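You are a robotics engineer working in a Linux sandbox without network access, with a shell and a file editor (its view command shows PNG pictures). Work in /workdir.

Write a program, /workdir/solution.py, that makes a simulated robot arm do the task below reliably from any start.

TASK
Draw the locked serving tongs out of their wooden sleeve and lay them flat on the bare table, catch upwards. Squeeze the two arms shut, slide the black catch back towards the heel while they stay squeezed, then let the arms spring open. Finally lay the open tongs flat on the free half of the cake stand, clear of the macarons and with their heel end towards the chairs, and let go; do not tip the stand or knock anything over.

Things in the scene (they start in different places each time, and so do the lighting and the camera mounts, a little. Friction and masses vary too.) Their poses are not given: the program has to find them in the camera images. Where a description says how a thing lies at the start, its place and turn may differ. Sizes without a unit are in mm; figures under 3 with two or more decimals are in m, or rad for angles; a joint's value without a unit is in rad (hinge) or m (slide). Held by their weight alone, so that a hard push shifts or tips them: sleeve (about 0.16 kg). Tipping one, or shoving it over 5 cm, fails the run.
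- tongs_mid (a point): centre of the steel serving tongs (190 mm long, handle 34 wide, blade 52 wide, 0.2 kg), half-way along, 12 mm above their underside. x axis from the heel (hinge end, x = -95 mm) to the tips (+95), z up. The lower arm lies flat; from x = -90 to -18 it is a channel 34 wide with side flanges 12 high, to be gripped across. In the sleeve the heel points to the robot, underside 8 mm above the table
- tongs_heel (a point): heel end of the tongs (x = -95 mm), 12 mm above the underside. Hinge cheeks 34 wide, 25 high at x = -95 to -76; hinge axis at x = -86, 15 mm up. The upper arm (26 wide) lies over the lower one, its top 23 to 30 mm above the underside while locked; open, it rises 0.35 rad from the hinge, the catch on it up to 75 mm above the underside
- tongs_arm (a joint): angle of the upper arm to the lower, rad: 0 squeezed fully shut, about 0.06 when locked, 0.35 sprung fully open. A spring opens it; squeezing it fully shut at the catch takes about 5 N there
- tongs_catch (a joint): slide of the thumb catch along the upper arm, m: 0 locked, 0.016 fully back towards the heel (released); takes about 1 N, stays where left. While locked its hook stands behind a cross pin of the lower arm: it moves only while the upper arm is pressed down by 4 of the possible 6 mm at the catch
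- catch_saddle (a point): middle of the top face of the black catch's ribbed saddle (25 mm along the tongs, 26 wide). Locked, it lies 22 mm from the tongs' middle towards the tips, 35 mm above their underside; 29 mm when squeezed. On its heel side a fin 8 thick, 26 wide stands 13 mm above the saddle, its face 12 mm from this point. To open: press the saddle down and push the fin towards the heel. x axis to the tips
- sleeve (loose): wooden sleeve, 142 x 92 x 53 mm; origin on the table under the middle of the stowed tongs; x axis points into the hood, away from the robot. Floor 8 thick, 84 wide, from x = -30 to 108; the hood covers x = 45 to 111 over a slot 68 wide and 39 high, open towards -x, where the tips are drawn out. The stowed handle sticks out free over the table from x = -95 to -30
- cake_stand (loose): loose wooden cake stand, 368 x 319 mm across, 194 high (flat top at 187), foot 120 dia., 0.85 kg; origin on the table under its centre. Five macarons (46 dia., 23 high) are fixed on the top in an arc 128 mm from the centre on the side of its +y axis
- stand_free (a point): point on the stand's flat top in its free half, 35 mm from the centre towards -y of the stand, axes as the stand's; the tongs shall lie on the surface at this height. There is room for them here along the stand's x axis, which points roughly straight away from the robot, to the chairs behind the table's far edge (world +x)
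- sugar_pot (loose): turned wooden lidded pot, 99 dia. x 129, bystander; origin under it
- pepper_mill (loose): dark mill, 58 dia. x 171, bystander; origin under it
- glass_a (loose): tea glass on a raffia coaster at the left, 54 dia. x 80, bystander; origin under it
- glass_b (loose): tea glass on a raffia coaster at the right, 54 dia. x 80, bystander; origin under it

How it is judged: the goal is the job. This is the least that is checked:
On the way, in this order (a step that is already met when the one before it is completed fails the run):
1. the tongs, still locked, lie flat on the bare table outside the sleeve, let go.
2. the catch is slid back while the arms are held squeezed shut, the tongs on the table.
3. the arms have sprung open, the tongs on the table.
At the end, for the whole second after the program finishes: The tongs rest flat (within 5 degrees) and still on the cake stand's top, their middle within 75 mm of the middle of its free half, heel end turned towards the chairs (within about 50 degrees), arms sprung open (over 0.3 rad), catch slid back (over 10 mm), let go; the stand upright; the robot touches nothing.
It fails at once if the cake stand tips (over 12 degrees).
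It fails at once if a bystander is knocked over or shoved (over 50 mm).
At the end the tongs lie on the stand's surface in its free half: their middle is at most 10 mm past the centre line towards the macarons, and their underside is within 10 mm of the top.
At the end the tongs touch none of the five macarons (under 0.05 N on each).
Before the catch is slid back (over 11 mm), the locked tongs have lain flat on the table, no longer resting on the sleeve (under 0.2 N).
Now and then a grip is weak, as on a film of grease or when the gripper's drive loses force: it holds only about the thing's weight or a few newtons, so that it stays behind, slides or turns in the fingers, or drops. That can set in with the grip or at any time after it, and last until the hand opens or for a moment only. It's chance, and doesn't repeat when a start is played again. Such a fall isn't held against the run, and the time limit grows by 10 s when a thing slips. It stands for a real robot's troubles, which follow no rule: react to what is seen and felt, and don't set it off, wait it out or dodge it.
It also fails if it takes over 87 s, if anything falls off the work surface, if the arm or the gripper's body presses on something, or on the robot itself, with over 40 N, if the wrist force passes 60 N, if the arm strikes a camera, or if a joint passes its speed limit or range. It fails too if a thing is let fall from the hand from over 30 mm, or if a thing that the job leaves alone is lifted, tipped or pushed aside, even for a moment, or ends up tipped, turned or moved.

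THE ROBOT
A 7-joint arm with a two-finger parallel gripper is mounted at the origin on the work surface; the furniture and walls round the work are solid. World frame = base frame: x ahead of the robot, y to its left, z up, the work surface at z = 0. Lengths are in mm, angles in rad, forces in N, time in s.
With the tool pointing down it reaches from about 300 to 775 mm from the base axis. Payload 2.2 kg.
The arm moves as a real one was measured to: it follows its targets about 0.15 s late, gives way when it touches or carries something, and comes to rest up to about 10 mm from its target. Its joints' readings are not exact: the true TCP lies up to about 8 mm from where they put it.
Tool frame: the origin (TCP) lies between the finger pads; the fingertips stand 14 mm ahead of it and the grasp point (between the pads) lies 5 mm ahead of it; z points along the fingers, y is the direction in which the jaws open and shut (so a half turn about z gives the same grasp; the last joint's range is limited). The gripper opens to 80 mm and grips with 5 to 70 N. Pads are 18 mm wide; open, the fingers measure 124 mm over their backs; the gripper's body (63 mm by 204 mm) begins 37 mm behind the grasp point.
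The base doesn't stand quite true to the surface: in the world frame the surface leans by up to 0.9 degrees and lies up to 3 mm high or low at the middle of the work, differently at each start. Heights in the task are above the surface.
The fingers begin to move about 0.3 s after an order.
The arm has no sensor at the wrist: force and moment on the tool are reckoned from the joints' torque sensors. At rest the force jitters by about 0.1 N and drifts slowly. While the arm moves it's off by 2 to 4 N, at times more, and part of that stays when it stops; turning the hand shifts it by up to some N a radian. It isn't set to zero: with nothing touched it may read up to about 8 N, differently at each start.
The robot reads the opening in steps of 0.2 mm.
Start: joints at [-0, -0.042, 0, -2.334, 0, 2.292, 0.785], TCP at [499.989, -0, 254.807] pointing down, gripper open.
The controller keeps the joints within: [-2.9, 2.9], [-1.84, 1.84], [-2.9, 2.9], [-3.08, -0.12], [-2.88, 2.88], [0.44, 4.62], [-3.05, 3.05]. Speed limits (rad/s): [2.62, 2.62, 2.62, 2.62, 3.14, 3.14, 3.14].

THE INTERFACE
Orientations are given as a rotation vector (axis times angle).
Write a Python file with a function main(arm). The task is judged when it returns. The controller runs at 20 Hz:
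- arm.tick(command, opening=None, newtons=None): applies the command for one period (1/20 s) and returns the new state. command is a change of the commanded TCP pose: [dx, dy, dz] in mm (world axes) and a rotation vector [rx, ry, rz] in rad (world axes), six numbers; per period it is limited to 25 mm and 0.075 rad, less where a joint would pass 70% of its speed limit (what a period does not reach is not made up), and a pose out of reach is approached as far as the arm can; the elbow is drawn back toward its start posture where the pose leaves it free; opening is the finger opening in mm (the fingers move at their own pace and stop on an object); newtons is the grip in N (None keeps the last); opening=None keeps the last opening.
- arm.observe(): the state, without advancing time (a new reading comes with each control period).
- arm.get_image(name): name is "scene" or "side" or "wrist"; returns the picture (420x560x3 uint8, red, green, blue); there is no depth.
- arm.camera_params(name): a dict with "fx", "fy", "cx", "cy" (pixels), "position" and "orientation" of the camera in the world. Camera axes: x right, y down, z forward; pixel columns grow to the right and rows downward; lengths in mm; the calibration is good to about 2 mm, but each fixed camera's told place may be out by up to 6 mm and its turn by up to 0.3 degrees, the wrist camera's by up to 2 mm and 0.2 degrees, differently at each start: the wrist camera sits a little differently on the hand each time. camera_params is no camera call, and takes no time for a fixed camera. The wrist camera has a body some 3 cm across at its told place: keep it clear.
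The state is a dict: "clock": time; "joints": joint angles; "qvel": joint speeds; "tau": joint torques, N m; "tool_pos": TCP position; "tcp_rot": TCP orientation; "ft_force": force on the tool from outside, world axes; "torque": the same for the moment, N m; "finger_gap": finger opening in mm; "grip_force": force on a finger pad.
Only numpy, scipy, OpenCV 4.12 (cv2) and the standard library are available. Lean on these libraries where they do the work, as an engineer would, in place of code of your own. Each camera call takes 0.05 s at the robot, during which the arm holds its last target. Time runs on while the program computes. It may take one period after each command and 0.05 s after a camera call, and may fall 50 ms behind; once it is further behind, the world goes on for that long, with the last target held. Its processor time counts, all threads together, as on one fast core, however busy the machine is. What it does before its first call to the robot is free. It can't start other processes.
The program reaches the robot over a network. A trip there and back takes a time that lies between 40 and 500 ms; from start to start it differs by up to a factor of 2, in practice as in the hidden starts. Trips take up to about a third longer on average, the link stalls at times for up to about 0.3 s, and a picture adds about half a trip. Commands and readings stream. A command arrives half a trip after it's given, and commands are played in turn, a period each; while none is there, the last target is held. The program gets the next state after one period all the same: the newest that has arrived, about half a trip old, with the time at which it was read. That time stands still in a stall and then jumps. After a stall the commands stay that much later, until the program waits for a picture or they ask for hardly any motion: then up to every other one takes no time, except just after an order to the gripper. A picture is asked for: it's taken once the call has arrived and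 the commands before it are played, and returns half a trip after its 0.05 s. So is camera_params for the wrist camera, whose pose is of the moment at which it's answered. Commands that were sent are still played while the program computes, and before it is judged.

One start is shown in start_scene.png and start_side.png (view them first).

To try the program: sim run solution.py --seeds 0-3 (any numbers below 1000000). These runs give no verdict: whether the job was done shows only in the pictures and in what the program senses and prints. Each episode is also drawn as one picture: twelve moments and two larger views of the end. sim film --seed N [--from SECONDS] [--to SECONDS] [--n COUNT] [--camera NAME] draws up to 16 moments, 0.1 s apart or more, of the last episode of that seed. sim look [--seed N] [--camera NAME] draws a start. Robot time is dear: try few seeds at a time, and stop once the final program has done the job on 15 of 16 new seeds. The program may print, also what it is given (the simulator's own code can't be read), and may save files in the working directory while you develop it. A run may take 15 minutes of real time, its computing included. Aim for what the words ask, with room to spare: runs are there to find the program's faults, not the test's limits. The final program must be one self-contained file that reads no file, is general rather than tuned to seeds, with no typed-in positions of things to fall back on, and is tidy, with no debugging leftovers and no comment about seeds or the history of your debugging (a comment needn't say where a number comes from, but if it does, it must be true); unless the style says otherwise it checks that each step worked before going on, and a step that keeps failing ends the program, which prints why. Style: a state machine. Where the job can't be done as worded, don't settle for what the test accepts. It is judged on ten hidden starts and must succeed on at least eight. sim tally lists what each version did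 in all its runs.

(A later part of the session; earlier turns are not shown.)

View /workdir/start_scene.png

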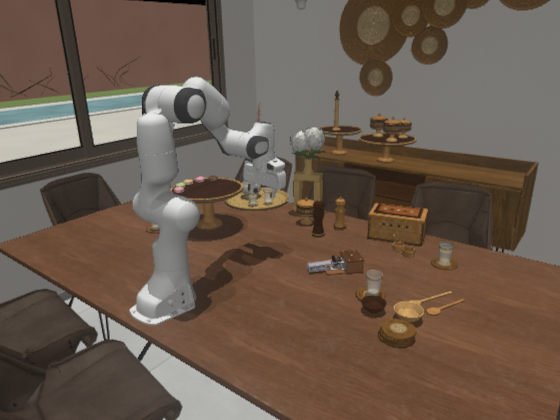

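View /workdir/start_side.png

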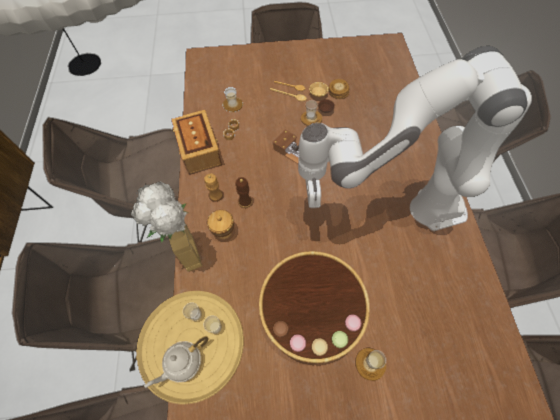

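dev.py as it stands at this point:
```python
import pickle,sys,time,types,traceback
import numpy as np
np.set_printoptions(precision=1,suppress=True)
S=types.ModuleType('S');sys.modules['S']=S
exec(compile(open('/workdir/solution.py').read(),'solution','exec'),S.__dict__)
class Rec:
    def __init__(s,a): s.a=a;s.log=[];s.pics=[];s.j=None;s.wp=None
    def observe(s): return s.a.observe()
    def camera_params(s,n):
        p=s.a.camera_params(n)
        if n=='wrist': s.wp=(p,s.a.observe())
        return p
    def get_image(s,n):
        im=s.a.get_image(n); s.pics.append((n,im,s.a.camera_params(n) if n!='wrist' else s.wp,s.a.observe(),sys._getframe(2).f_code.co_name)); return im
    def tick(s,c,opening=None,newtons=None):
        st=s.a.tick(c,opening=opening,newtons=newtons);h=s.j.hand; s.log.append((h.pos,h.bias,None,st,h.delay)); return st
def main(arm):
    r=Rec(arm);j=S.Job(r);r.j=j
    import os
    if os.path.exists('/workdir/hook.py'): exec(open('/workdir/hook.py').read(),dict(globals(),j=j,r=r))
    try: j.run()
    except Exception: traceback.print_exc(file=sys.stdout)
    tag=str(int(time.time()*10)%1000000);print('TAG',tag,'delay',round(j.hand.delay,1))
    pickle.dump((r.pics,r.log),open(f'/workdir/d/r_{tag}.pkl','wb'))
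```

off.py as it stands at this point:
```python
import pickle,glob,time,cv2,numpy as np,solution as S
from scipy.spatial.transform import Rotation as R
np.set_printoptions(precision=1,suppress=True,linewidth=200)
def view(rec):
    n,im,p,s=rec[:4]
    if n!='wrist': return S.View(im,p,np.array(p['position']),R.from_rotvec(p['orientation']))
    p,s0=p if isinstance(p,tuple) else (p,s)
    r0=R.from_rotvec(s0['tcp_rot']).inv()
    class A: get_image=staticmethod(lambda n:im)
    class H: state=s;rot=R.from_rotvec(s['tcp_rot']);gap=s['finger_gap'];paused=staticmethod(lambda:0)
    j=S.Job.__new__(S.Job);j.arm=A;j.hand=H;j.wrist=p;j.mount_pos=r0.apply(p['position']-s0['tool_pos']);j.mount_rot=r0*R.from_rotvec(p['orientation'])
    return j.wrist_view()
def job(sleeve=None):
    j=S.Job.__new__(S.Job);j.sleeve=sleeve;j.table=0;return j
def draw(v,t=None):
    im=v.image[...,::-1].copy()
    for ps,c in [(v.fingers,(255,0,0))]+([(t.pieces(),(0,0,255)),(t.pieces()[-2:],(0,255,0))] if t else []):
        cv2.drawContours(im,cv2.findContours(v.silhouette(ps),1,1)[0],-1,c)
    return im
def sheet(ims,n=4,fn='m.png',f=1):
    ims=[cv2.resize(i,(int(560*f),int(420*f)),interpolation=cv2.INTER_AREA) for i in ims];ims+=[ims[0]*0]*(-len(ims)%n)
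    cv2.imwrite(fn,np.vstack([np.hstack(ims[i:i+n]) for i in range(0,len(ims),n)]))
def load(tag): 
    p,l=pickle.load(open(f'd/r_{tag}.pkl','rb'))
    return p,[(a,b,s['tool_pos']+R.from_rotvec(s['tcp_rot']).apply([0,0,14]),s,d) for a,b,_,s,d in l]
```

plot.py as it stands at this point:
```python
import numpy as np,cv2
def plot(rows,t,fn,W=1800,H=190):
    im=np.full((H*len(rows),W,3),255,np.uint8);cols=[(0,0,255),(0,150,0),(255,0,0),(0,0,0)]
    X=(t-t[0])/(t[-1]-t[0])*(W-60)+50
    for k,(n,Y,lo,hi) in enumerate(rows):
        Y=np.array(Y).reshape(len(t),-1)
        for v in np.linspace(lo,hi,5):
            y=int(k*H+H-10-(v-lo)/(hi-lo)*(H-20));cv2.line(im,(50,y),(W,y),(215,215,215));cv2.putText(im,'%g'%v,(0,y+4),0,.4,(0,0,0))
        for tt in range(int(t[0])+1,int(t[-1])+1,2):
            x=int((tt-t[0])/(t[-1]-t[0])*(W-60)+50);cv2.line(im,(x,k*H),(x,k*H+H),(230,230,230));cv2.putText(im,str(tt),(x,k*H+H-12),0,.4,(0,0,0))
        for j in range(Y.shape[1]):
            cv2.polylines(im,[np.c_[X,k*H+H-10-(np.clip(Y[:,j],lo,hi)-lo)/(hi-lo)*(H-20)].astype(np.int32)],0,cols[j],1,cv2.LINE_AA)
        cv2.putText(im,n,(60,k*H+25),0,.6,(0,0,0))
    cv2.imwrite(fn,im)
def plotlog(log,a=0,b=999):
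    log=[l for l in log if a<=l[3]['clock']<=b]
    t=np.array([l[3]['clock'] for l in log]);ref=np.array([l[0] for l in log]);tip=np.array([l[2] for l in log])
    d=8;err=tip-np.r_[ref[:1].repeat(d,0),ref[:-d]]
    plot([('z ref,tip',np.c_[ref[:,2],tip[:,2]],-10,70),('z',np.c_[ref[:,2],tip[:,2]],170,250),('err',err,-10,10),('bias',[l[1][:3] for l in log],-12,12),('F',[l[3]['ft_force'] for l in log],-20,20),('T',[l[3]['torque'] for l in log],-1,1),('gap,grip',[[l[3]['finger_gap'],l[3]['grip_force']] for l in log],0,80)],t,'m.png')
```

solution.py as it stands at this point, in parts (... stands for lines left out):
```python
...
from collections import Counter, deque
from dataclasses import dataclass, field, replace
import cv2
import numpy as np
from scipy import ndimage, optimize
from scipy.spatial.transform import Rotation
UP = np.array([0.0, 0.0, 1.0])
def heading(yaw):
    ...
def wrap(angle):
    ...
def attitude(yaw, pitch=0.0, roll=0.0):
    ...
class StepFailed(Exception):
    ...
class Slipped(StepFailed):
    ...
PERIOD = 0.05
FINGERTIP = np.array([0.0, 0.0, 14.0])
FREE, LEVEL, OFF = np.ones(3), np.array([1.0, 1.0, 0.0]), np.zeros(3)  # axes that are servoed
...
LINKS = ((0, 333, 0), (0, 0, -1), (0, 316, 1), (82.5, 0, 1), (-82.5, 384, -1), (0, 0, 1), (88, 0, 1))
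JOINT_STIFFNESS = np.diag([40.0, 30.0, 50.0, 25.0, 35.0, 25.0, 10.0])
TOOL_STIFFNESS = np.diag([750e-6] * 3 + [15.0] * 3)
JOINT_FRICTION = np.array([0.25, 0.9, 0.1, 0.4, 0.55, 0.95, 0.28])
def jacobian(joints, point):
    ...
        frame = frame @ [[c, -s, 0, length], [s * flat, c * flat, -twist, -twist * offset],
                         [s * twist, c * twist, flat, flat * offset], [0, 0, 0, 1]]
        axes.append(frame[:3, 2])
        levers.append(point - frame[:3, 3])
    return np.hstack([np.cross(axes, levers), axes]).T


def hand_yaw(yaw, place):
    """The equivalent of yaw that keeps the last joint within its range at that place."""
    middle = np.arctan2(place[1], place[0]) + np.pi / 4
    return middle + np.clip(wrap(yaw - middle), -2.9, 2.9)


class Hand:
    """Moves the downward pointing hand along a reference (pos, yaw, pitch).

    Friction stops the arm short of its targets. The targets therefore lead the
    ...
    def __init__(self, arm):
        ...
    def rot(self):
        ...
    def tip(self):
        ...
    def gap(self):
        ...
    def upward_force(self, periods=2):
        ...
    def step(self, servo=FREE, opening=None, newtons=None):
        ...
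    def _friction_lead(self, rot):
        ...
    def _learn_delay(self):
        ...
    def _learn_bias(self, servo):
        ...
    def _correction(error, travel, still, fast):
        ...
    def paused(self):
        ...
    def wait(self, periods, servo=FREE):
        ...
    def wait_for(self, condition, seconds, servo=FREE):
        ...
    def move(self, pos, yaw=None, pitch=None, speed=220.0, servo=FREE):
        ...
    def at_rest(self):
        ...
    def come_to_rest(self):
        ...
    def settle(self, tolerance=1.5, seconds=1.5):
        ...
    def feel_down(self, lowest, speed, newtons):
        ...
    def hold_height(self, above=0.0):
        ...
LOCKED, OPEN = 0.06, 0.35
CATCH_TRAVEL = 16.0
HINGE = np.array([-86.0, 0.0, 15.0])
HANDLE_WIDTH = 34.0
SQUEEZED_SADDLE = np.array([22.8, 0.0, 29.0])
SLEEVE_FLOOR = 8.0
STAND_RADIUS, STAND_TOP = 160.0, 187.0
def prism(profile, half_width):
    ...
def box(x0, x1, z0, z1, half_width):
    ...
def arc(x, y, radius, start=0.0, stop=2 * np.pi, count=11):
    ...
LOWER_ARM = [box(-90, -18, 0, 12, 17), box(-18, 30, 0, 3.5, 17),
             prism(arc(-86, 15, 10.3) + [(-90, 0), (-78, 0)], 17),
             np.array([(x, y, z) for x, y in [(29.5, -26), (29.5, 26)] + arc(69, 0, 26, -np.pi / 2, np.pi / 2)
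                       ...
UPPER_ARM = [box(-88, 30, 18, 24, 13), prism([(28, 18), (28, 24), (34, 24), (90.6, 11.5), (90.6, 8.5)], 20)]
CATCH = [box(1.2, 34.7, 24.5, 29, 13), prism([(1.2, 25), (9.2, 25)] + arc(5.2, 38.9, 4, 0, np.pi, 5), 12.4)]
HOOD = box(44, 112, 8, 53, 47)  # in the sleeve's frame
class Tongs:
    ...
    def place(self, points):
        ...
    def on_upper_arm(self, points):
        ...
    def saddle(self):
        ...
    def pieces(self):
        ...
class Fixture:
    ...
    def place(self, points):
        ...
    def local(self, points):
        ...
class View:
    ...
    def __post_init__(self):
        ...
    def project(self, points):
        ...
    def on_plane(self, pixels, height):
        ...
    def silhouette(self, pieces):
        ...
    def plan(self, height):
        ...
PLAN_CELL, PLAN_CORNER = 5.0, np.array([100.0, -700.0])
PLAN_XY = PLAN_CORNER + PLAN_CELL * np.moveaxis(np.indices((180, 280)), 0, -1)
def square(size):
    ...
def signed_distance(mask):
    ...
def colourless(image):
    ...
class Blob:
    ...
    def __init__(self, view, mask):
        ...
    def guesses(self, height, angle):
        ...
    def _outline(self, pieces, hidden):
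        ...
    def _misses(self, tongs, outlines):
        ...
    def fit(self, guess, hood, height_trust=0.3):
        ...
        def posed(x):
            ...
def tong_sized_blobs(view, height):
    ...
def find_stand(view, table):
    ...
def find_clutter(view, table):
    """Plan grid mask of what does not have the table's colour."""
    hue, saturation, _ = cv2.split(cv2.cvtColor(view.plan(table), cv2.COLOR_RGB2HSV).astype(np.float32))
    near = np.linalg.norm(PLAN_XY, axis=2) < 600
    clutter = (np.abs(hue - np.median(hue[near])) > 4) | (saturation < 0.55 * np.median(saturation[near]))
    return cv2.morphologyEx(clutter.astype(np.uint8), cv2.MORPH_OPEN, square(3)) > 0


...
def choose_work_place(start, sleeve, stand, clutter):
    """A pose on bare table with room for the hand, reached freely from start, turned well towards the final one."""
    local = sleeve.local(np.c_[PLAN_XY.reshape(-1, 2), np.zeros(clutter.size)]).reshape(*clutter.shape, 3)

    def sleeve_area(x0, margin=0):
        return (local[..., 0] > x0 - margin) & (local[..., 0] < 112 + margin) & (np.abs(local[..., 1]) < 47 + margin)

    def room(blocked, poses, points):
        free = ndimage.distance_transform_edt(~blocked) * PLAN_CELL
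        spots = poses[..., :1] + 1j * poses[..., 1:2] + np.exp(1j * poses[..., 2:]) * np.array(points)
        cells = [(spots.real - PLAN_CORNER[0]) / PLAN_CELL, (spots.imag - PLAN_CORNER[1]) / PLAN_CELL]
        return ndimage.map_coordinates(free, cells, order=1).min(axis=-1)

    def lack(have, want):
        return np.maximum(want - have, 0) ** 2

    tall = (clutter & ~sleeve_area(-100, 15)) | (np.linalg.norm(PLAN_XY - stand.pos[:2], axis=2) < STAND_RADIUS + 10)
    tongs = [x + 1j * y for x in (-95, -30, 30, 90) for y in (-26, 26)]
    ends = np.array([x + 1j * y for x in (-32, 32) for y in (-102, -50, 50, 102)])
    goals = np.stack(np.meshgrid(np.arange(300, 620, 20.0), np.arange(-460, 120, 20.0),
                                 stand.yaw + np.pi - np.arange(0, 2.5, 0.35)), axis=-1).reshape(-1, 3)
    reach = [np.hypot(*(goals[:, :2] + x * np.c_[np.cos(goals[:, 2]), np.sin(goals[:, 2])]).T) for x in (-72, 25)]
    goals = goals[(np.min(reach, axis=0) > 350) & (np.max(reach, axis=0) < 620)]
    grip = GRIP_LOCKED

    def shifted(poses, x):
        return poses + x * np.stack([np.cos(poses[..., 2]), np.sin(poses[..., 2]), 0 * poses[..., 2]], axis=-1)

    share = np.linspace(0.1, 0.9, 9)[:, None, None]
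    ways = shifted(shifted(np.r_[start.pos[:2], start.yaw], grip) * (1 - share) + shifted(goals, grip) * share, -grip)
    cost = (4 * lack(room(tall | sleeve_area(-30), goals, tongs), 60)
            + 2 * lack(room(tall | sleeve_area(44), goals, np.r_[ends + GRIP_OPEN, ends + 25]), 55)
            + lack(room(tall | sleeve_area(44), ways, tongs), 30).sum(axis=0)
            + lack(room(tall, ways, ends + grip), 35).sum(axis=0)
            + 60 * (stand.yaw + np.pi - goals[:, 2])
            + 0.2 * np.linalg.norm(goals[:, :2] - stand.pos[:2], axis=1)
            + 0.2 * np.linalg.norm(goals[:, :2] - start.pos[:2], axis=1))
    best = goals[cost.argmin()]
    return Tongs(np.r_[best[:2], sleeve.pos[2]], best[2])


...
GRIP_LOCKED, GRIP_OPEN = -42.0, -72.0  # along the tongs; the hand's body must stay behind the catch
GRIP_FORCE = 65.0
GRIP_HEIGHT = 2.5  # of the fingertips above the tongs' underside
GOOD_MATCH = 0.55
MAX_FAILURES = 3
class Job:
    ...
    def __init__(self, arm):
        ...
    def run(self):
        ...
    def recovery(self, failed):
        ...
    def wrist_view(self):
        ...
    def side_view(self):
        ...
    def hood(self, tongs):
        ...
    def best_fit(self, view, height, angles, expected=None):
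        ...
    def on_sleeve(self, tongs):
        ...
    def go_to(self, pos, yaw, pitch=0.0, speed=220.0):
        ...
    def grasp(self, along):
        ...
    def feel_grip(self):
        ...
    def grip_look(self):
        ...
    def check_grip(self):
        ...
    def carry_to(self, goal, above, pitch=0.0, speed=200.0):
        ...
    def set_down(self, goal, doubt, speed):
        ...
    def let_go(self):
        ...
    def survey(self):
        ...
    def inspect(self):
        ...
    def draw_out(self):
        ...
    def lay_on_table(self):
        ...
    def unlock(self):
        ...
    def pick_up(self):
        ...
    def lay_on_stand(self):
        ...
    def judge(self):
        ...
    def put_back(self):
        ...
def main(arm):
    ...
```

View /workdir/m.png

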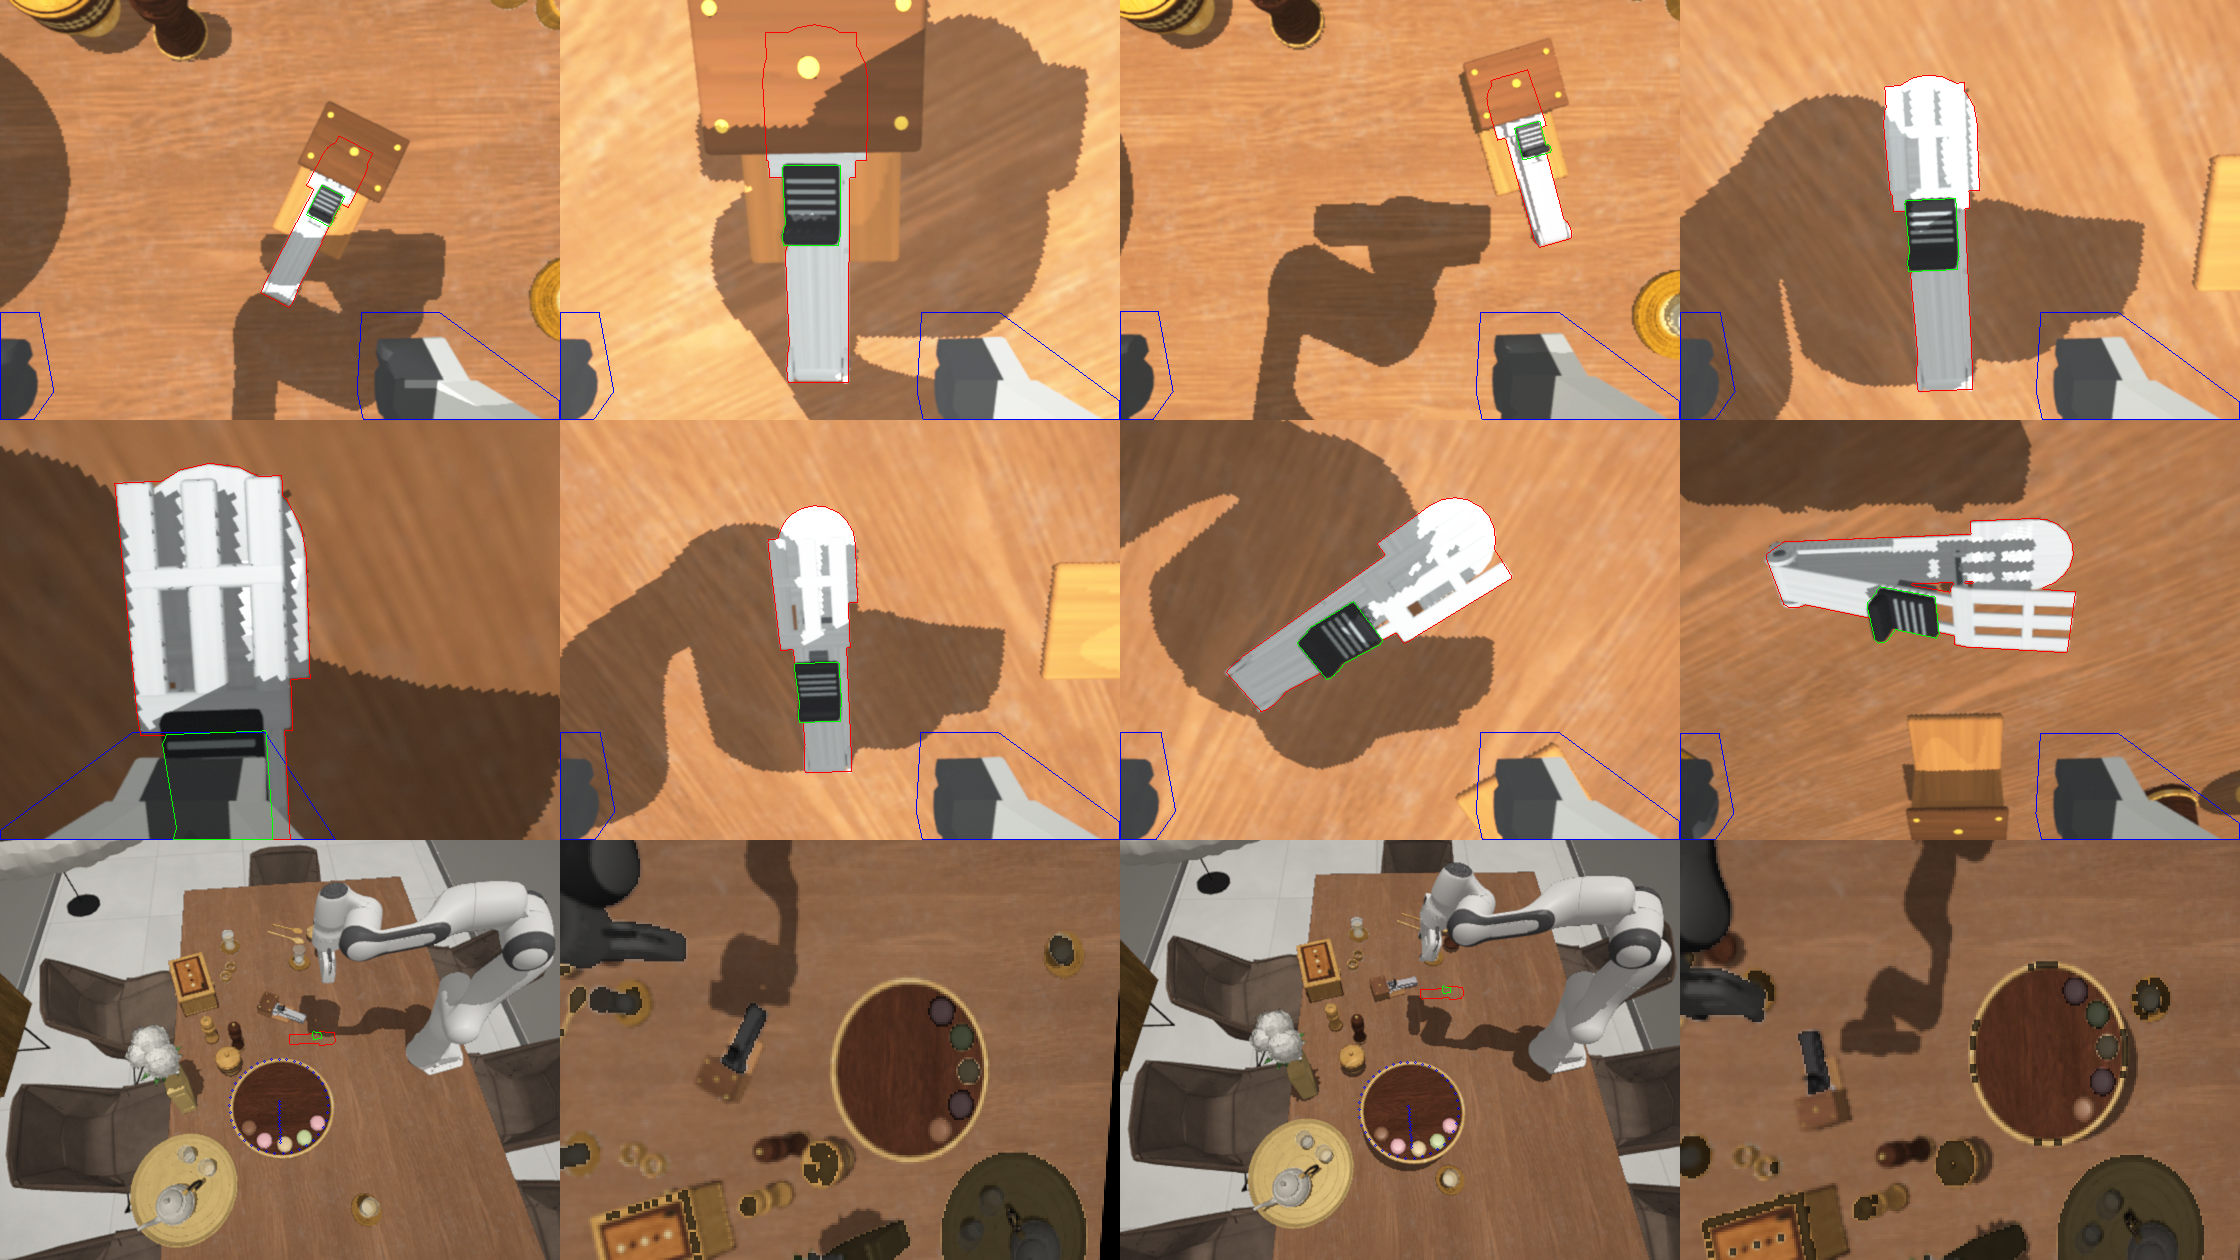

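```bash
cd /workdir; python3 - <<'E'
s=open('solution.py').read()
s=s.replace('''    clutter = (np.abs(hue - np.median(hue[near])) > 4) | (saturation < 0.55 * np.median(saturation[near]))
''','''    richness = saturation / np.median(saturation[near])
    clutter = (np.abs(hue - np.median(hue[near])) > 3) | (richness < 0.6) | (richness > 1.3)
''')
s=s.replace('''def hand_yaw(yaw, place):
    """The equivalent of yaw that keeps the last joint within its range at that place."""
    middle = np.arctan2(place[1], place[0]) + np.pi / 4
    return middle + np.clip(wrap(yaw - middle), -2.9, 2.9)
''','''def middle_yaw(x, y):
    """The hand's yaw at that place when the last joint is in the middle of its range."""
    return np.arctan2(y, x) + np.pi / 4


def hand_yaw(yaw, place):
    """The equivalent of yaw that keeps the last joint within its range at that place."""
    middle = middle_yaw(*place[:2])
    return middle + np.clip(wrap(yaw - middle), -2.9, 2.9)
''')
s=s.replace('''(np.max(reach, axis=0) < 620)]''','''(np.max(reach, axis=0) < 620)
                  & (goals[:, 2] < middle_yaw(goals[:, 0], goals[:, 1]) + 2.5)]''')
open('solution.py','w').write(s)
E
sim run dev.py --seeds 1-2
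```

```text
seed 1: ran (53.23 s, 0.07 s of it while the program computed)
  peaks (forces smoothed over 0.04 s; joint_speed as a share of its limit): {'wrist_N': 15.87, 'joint_speed': 0.39}
  printed:
      0.1 s  survey
       Fixture(pos=array([620., 225.,   0.]), yaw=np.float64(0.04489069946915225)) Tongs(pos=array([ 564.3, -299. ,    4.1]), yaw=np.float64(0.2811497886234983), pitch=0.0, roll=0.0, angle=0.06, slide=np.float64(3.801133140884927e-10), match=np.float64(0.5584768273428068))
      2.1 s  inspect
       Tongs(pos=array([ 560.4, -291.7,   10.4]), yaw=np.float64(0.28602897164705143), pitch=0.0, roll=0.0, angle=0.06, slide=np.float64(-0.1779317900900244), match=np.float64(0.9594340482378648)) moved [-3.9  7.3  6.3]
      4.9 s  draw_out
       overlap 0.996
     12.3 s  lay_on_table
       goal Tongs(pos=array([ 340. , -160. ,    2.4]), yaw=np.float64(2.8364833530589455), pitch=0.0, roll=0.0, angle=0.06, slide=0.0, match=0.0)
       overlap 0.993
     19.6 s  inspect
       Tongs(pos=array([ 338.9, -164.1,    3.2]), yaw=np.float64(2.865749444687525), pitch=0.0, roll=0.0, angle=0.06, slide=np.float64(0.7166714587295654), match=np.float64(0.9467325368226631)) moved [-1.1 -4.1 -0. ]
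     22.0 s  unlock
       closer Tongs(pos=array([ 339.6, -161.5,    3.2]), yaw=np.float64(2.8759825819343714), pitch=0.0, roll=0.0, angle=0.06, slide=np.float64(0.7054119083963122), match=np.float64(0.9826363417921966)) [ 0.6  2.6 -0.1]
       pressed [ 2.6 -0.8 -5.9] 0.5910496953604252
       slid 21.463700267072447 [20.  -8.1 -0.1] 10.919379756075212
     32.2 s  inspect
       Tongs(pos=array([ 352.3, -172.6,    2.1]), yaw=np.float64(2.8861273242257086), pitch=0.0, roll=0.0, angle=0.35, slide=np.float64(17.503609536452895), match=np.float64(0.943326450466083)) moved [  8.8 -10.   -1.1]
     34.0 s  pick_up
       overlap 0.997
     39.7 s  lay_on_stand
       overlap 0.997
       overlap 0.996
     49.1 s  inspect
       Tongs(pos=array([616.6, 182. , 186.6]), yaw=np.float64(3.167011835687453), pitch=0.0, roll=0.0, angle=0.35, slide=np.float64(16.58187588044285), match=np.float64(0.8953356043449164)) moved [ 2.7 -0.7 -0.1]
     51.8 s  judge
       on stand [ -5.3 -42.8 186.6] -0.019471517371492553
    Done: the open tongs lie on the cake stand.
    TAG 220933 delay 10.4
seed 2: ran (4.43 s)
  peaks (forces smoothed over 0.04 s; joint_speed as a share of its limit): {'wrist_N': 1.62, 'joint_speed': 0.17}
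  printed:
      0.2 s  survey
             survey failed: the cake stand and its macarons are not to be seen
      1.9 s  survey
             survey failed: the cake stand and its macarons are not to be seen
      2.4 s  survey
             survey failed: the cake stand and its macarons are not to be seen
    Giving up: survey keeps failing (the cake stand and its macarons are not to be seen).
    TAG 220507 delay 9.8
seed 1 drawn, picture: /workdir/pics/film_6_1.png
seed 2 drawn, picture: /workdir/pics/film_6_2.png
2 run
```

View /workdir/pics/film_6_1.png

```bash
cd /workdir; cat > t2.py <<'E'
from off import *
import plot
p,l=load(220933);p2,_=load(220507)
sheet([draw(view(r)) for r in p+p2[:1]],4,'m2.png',.85);plot.plotlog(l)
E
python3 t2.py
```

View /workdir/m2.png

View /workdir/m.png

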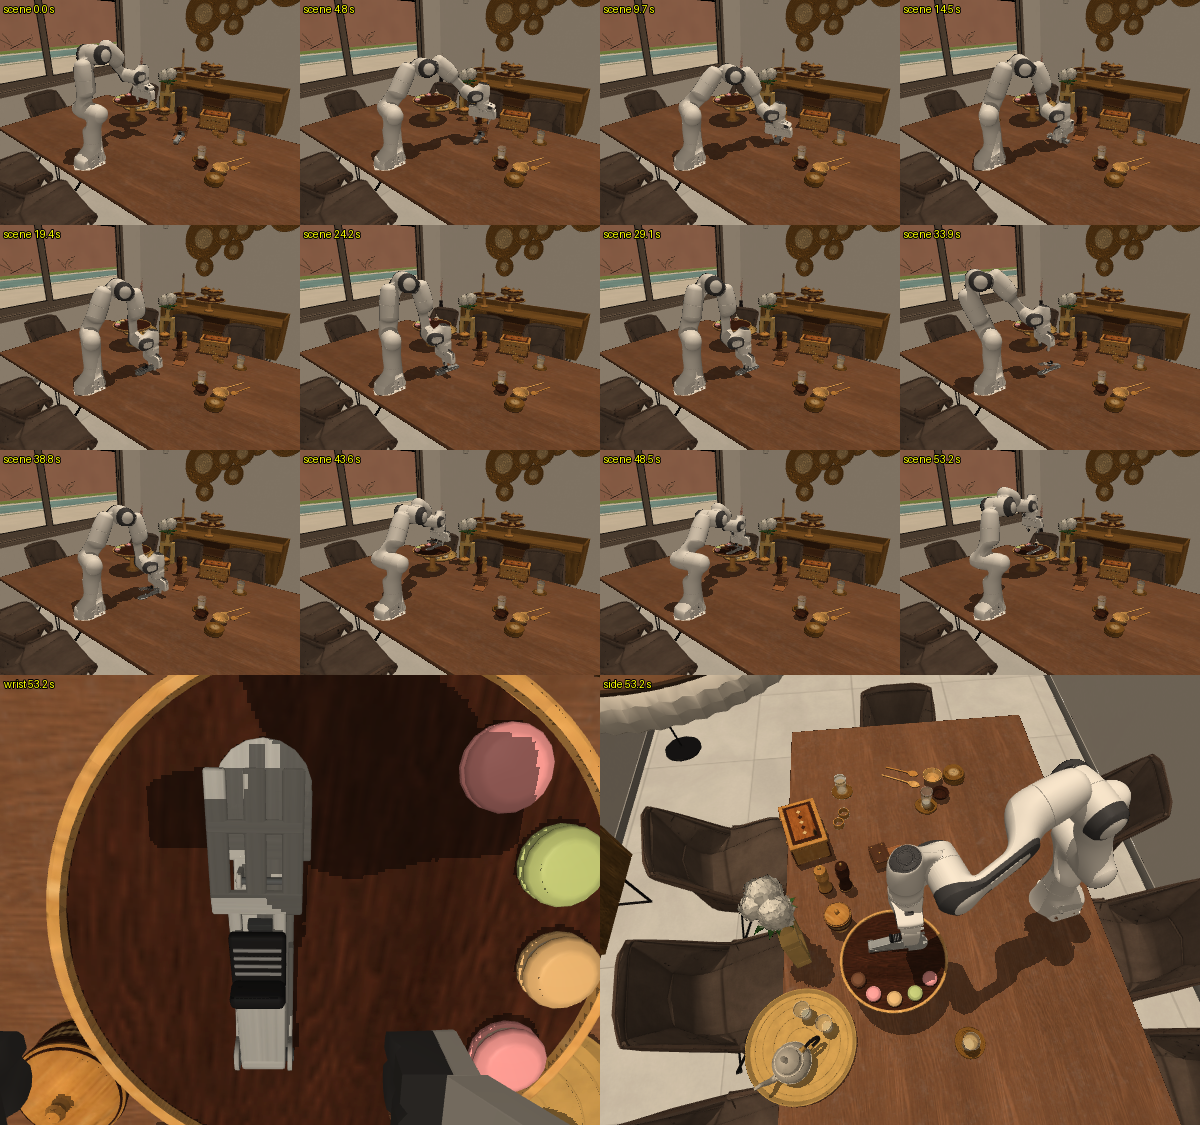

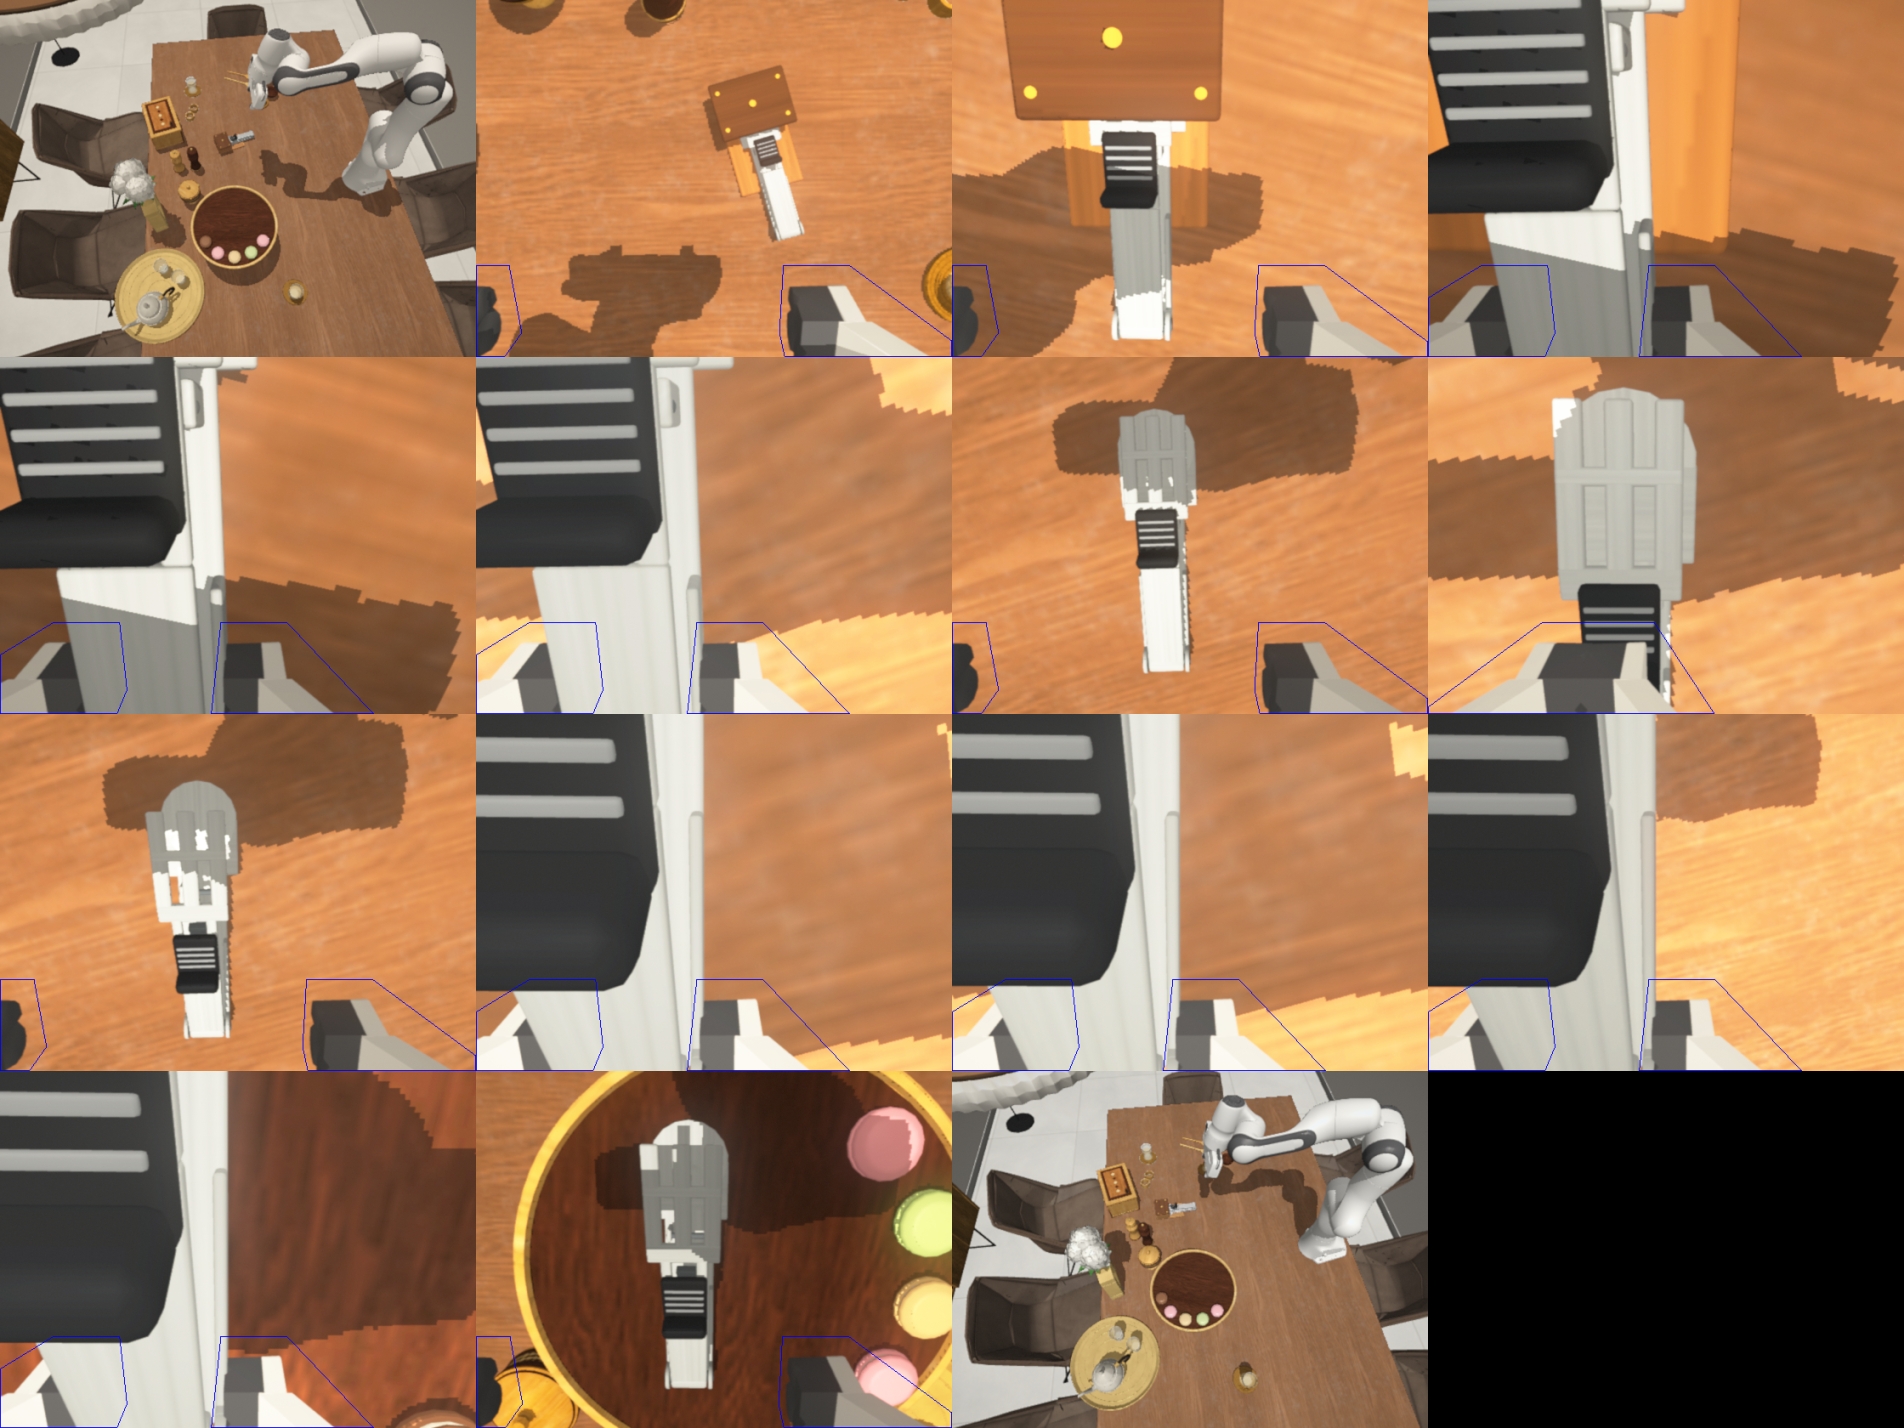

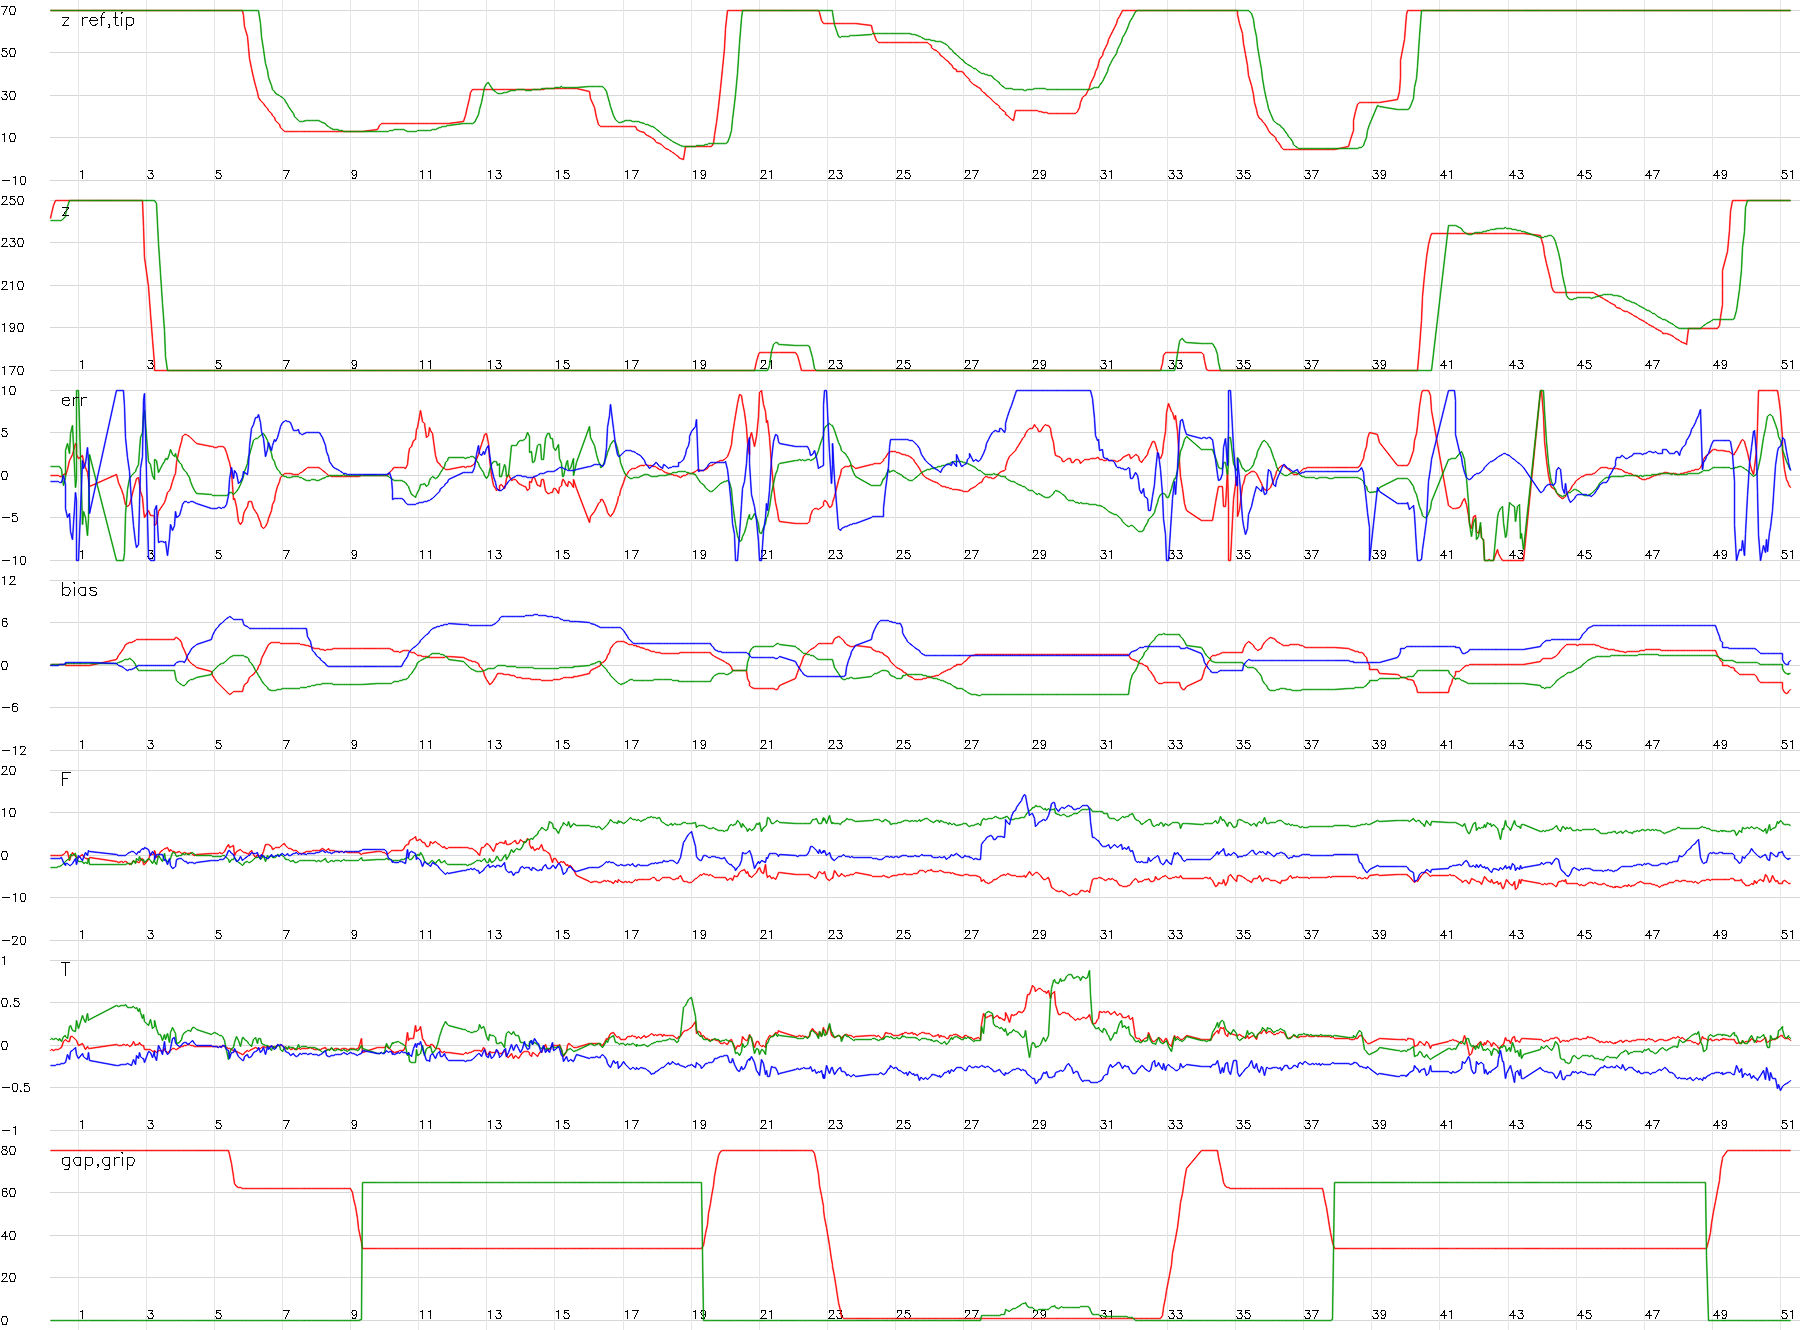

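```bash
cd /workdir; cat > t3.py <<'E'
from off import *
p,l=load(220933);p2,_=load(220507)
ims=[]
for r in (p[0],p2[0]):
    v=view(r);plan=v.plan(192).astype(np.float32)
    radius = 5* np.hypot(*(np.indices((67, 67)) - 33))
    for a,b in((150,160),(146,156),(148,158)):
        rim, top = (radius > a) & (radius < b), radius < 142
        sc=cv2.filter2D(plan[..., 1] - plan[..., 2], -1, rim / rim.sum() - top / top.sum());print(sc.max(),S.PLAN_XY[np.unravel_index(sc.argmax(),sc.shape)])
    ims+=[plan[...,::-1].astype(np.uint8),cv2.cvtColor(np.clip(sc*6,0,255).astype(np.uint8),8)]
v=view(p[1]);b=S.tong_sized_blobs(v,8)[0];m=np.dstack([b.mask*255,b.catch*255,S.colourless(v.image)*255])
ims+=[v.image[130:280,250:450,::-1],m[130:280,250:450]];print(v.image[180:192:2,335:350:3].reshape(-1,3).T)
sheet(ims,3)
E
python3 t3.py
```

View /workdir/m.png

```text
20.86999 [620. 225.]
19.147295 [620. 220.]
19.835928 [620. 220.]
22.139631 [995. -20.]
20.797642 [995. -25.]
21.328213 [995. -25.]
[[168 132 113 130 162 112 145 195 195 157 187 188 137 115 109 123 112 108 103 101 105 101 100 104 106  97 103 106 107 107]
 [156 115  93 113 150  92 131 186 185 144 176 177 123  95  89 106  92  87  79  76  84  78  77  80  85  72  81  84  84  84]
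 [148 107  82 103 141  82 121 179 175 134 166 167 113  84  77  96  81  75  67  65  72  65  64  68  74  58  69  72  73  72]]
```

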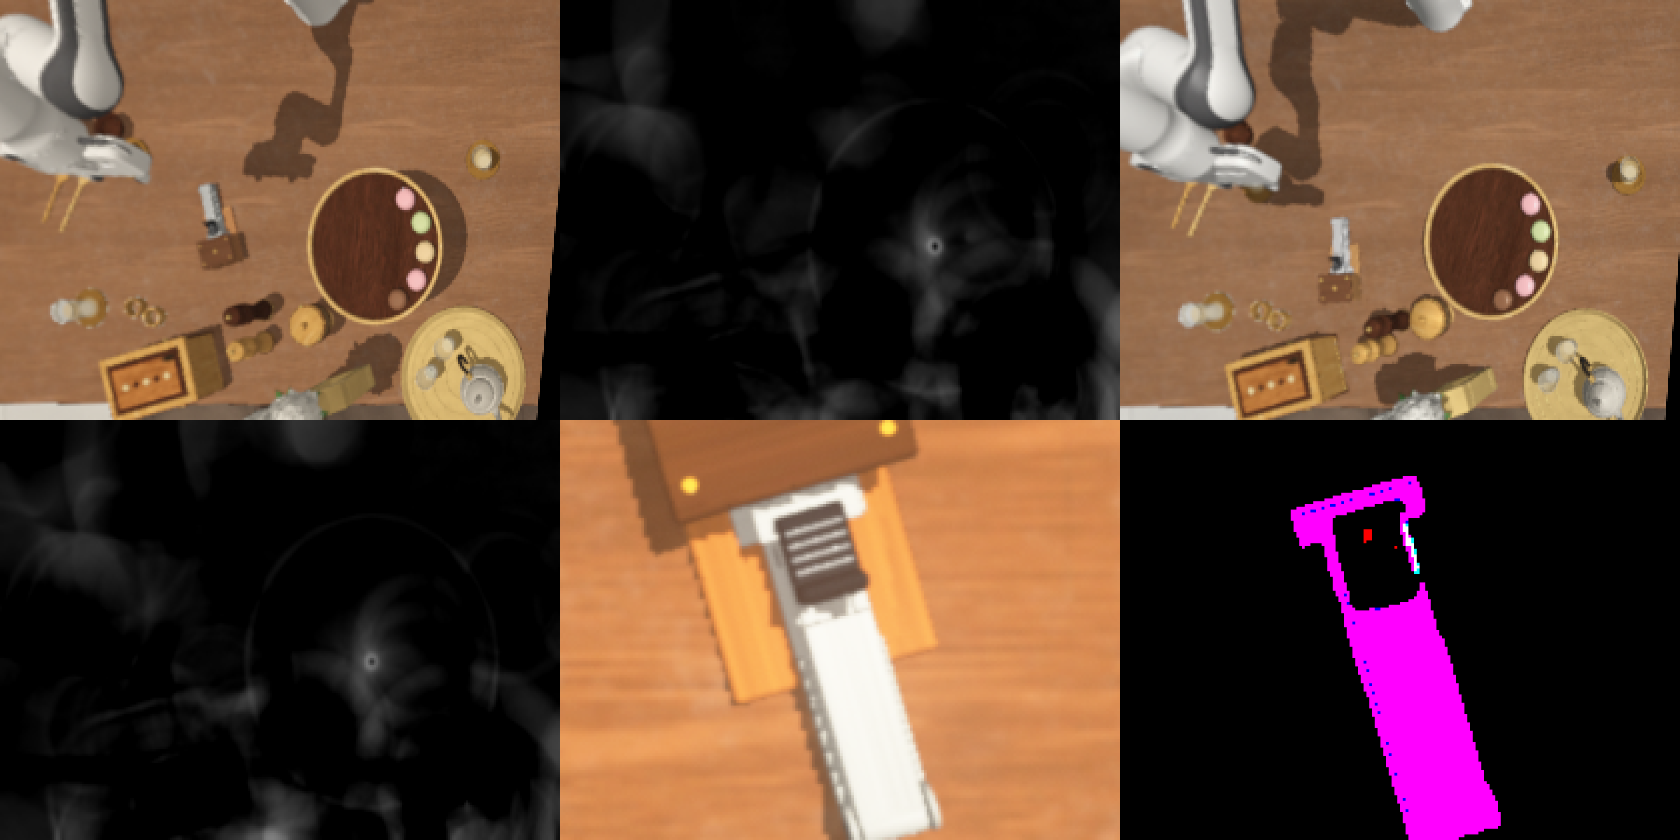

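```bash
cd /workdir; cat > t3.py <<'E'
from off import *
p,l=load(220933);p2,_=load(220507)
for r in p: print(r[4],r[3]['clock'],np.abs(r[3]['qvel']).max().round(3),np.percentile(r[1],.5,axis=(0,1)))
for r,c in ((p[0],(620,223)),(p2[0],(595,210)),(p[-1],(620,223))):
    v=view(r);plan=v.plan(192).astype(np.float32);rad=np.linalg.norm(S.PLAN_XY-c,axis=2)
    print([(a,int(np.median((plan[...,1]-plan[...,2])[(rad>a-2)&(rad<a+2)]))) for a in range(140,190,4)])
v=view(p[-1]);a=np.array([(60,130),(45,200),(70,300),(170,20),(400,5),(540,95)],float);P=v.on_plane(a,194)
from scipy.optimize import least_squares
print(least_squares(lambda x:np.linalg.norm(P[:,:2]-x[:2],axis=1)-x[2],[620,220,160]).x)
print(v.on_plane(np.array([(482,87),(533,178),(533,275),(483,362)]),205))
E
python3 t3.py
```

```text
survey 1.7667 0.053 [48. 39. 23.]
survey 2.0917 0.001 [59. 52. 30.]
inspect 4.8583 0.025 [45. 43. 41.]
grip_look 9.7417 0.005 [27. 27. 27.]
grip_look 12.3 0.011 [27. 27. 27.]
grip_look 15.9917 0.159 [46. 46. 46.]
inspect 22.025 0.016 [54. 52. 46.]
unlock 24.2417 0.011 [41. 42. 42.]
inspect 33.95 0.018 [52. 50. 46.]
grip_look 38.2583 0.001 [49. 49. 49.]
grip_look 39.7167 0.007 [48. 48. 48.]
grip_look 41.1917 0.044 [42. 42. 42.]
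grip_look 43.9 0.17 [49. 49. 34.]
inspect 51.775 0.004 [41. 27. 15.]
[(140, 17), (144, 18), (148, 24), (152, 29), (156, 45), (160, 39), (164, 34), (168, 34), (172, 34), (176, 34), (180, 34), (184, 33), (188, 32)]
[(140, 23), (144, 32), (148, 30), (152, 31), (156, 30), (160, 31), (164, 31), (168, 31), (172, 31), (176, 32), (180, 33), (184, 33), (188, 33)]
[(140, 22), (144, 21), (148, 20), (152, 13), (156, 7), (160, 3), (164, 0), (168, 0), (172, 0), (176, 0), (180, 0), (184, 0), (188, 0)]
[639.  216.3 156.4]
[[531.9 301.3 205. ]
 [579.2 338.  205. ]
 [637.8 350.2 205. ]
 [699.3 331.  205. ]]
```

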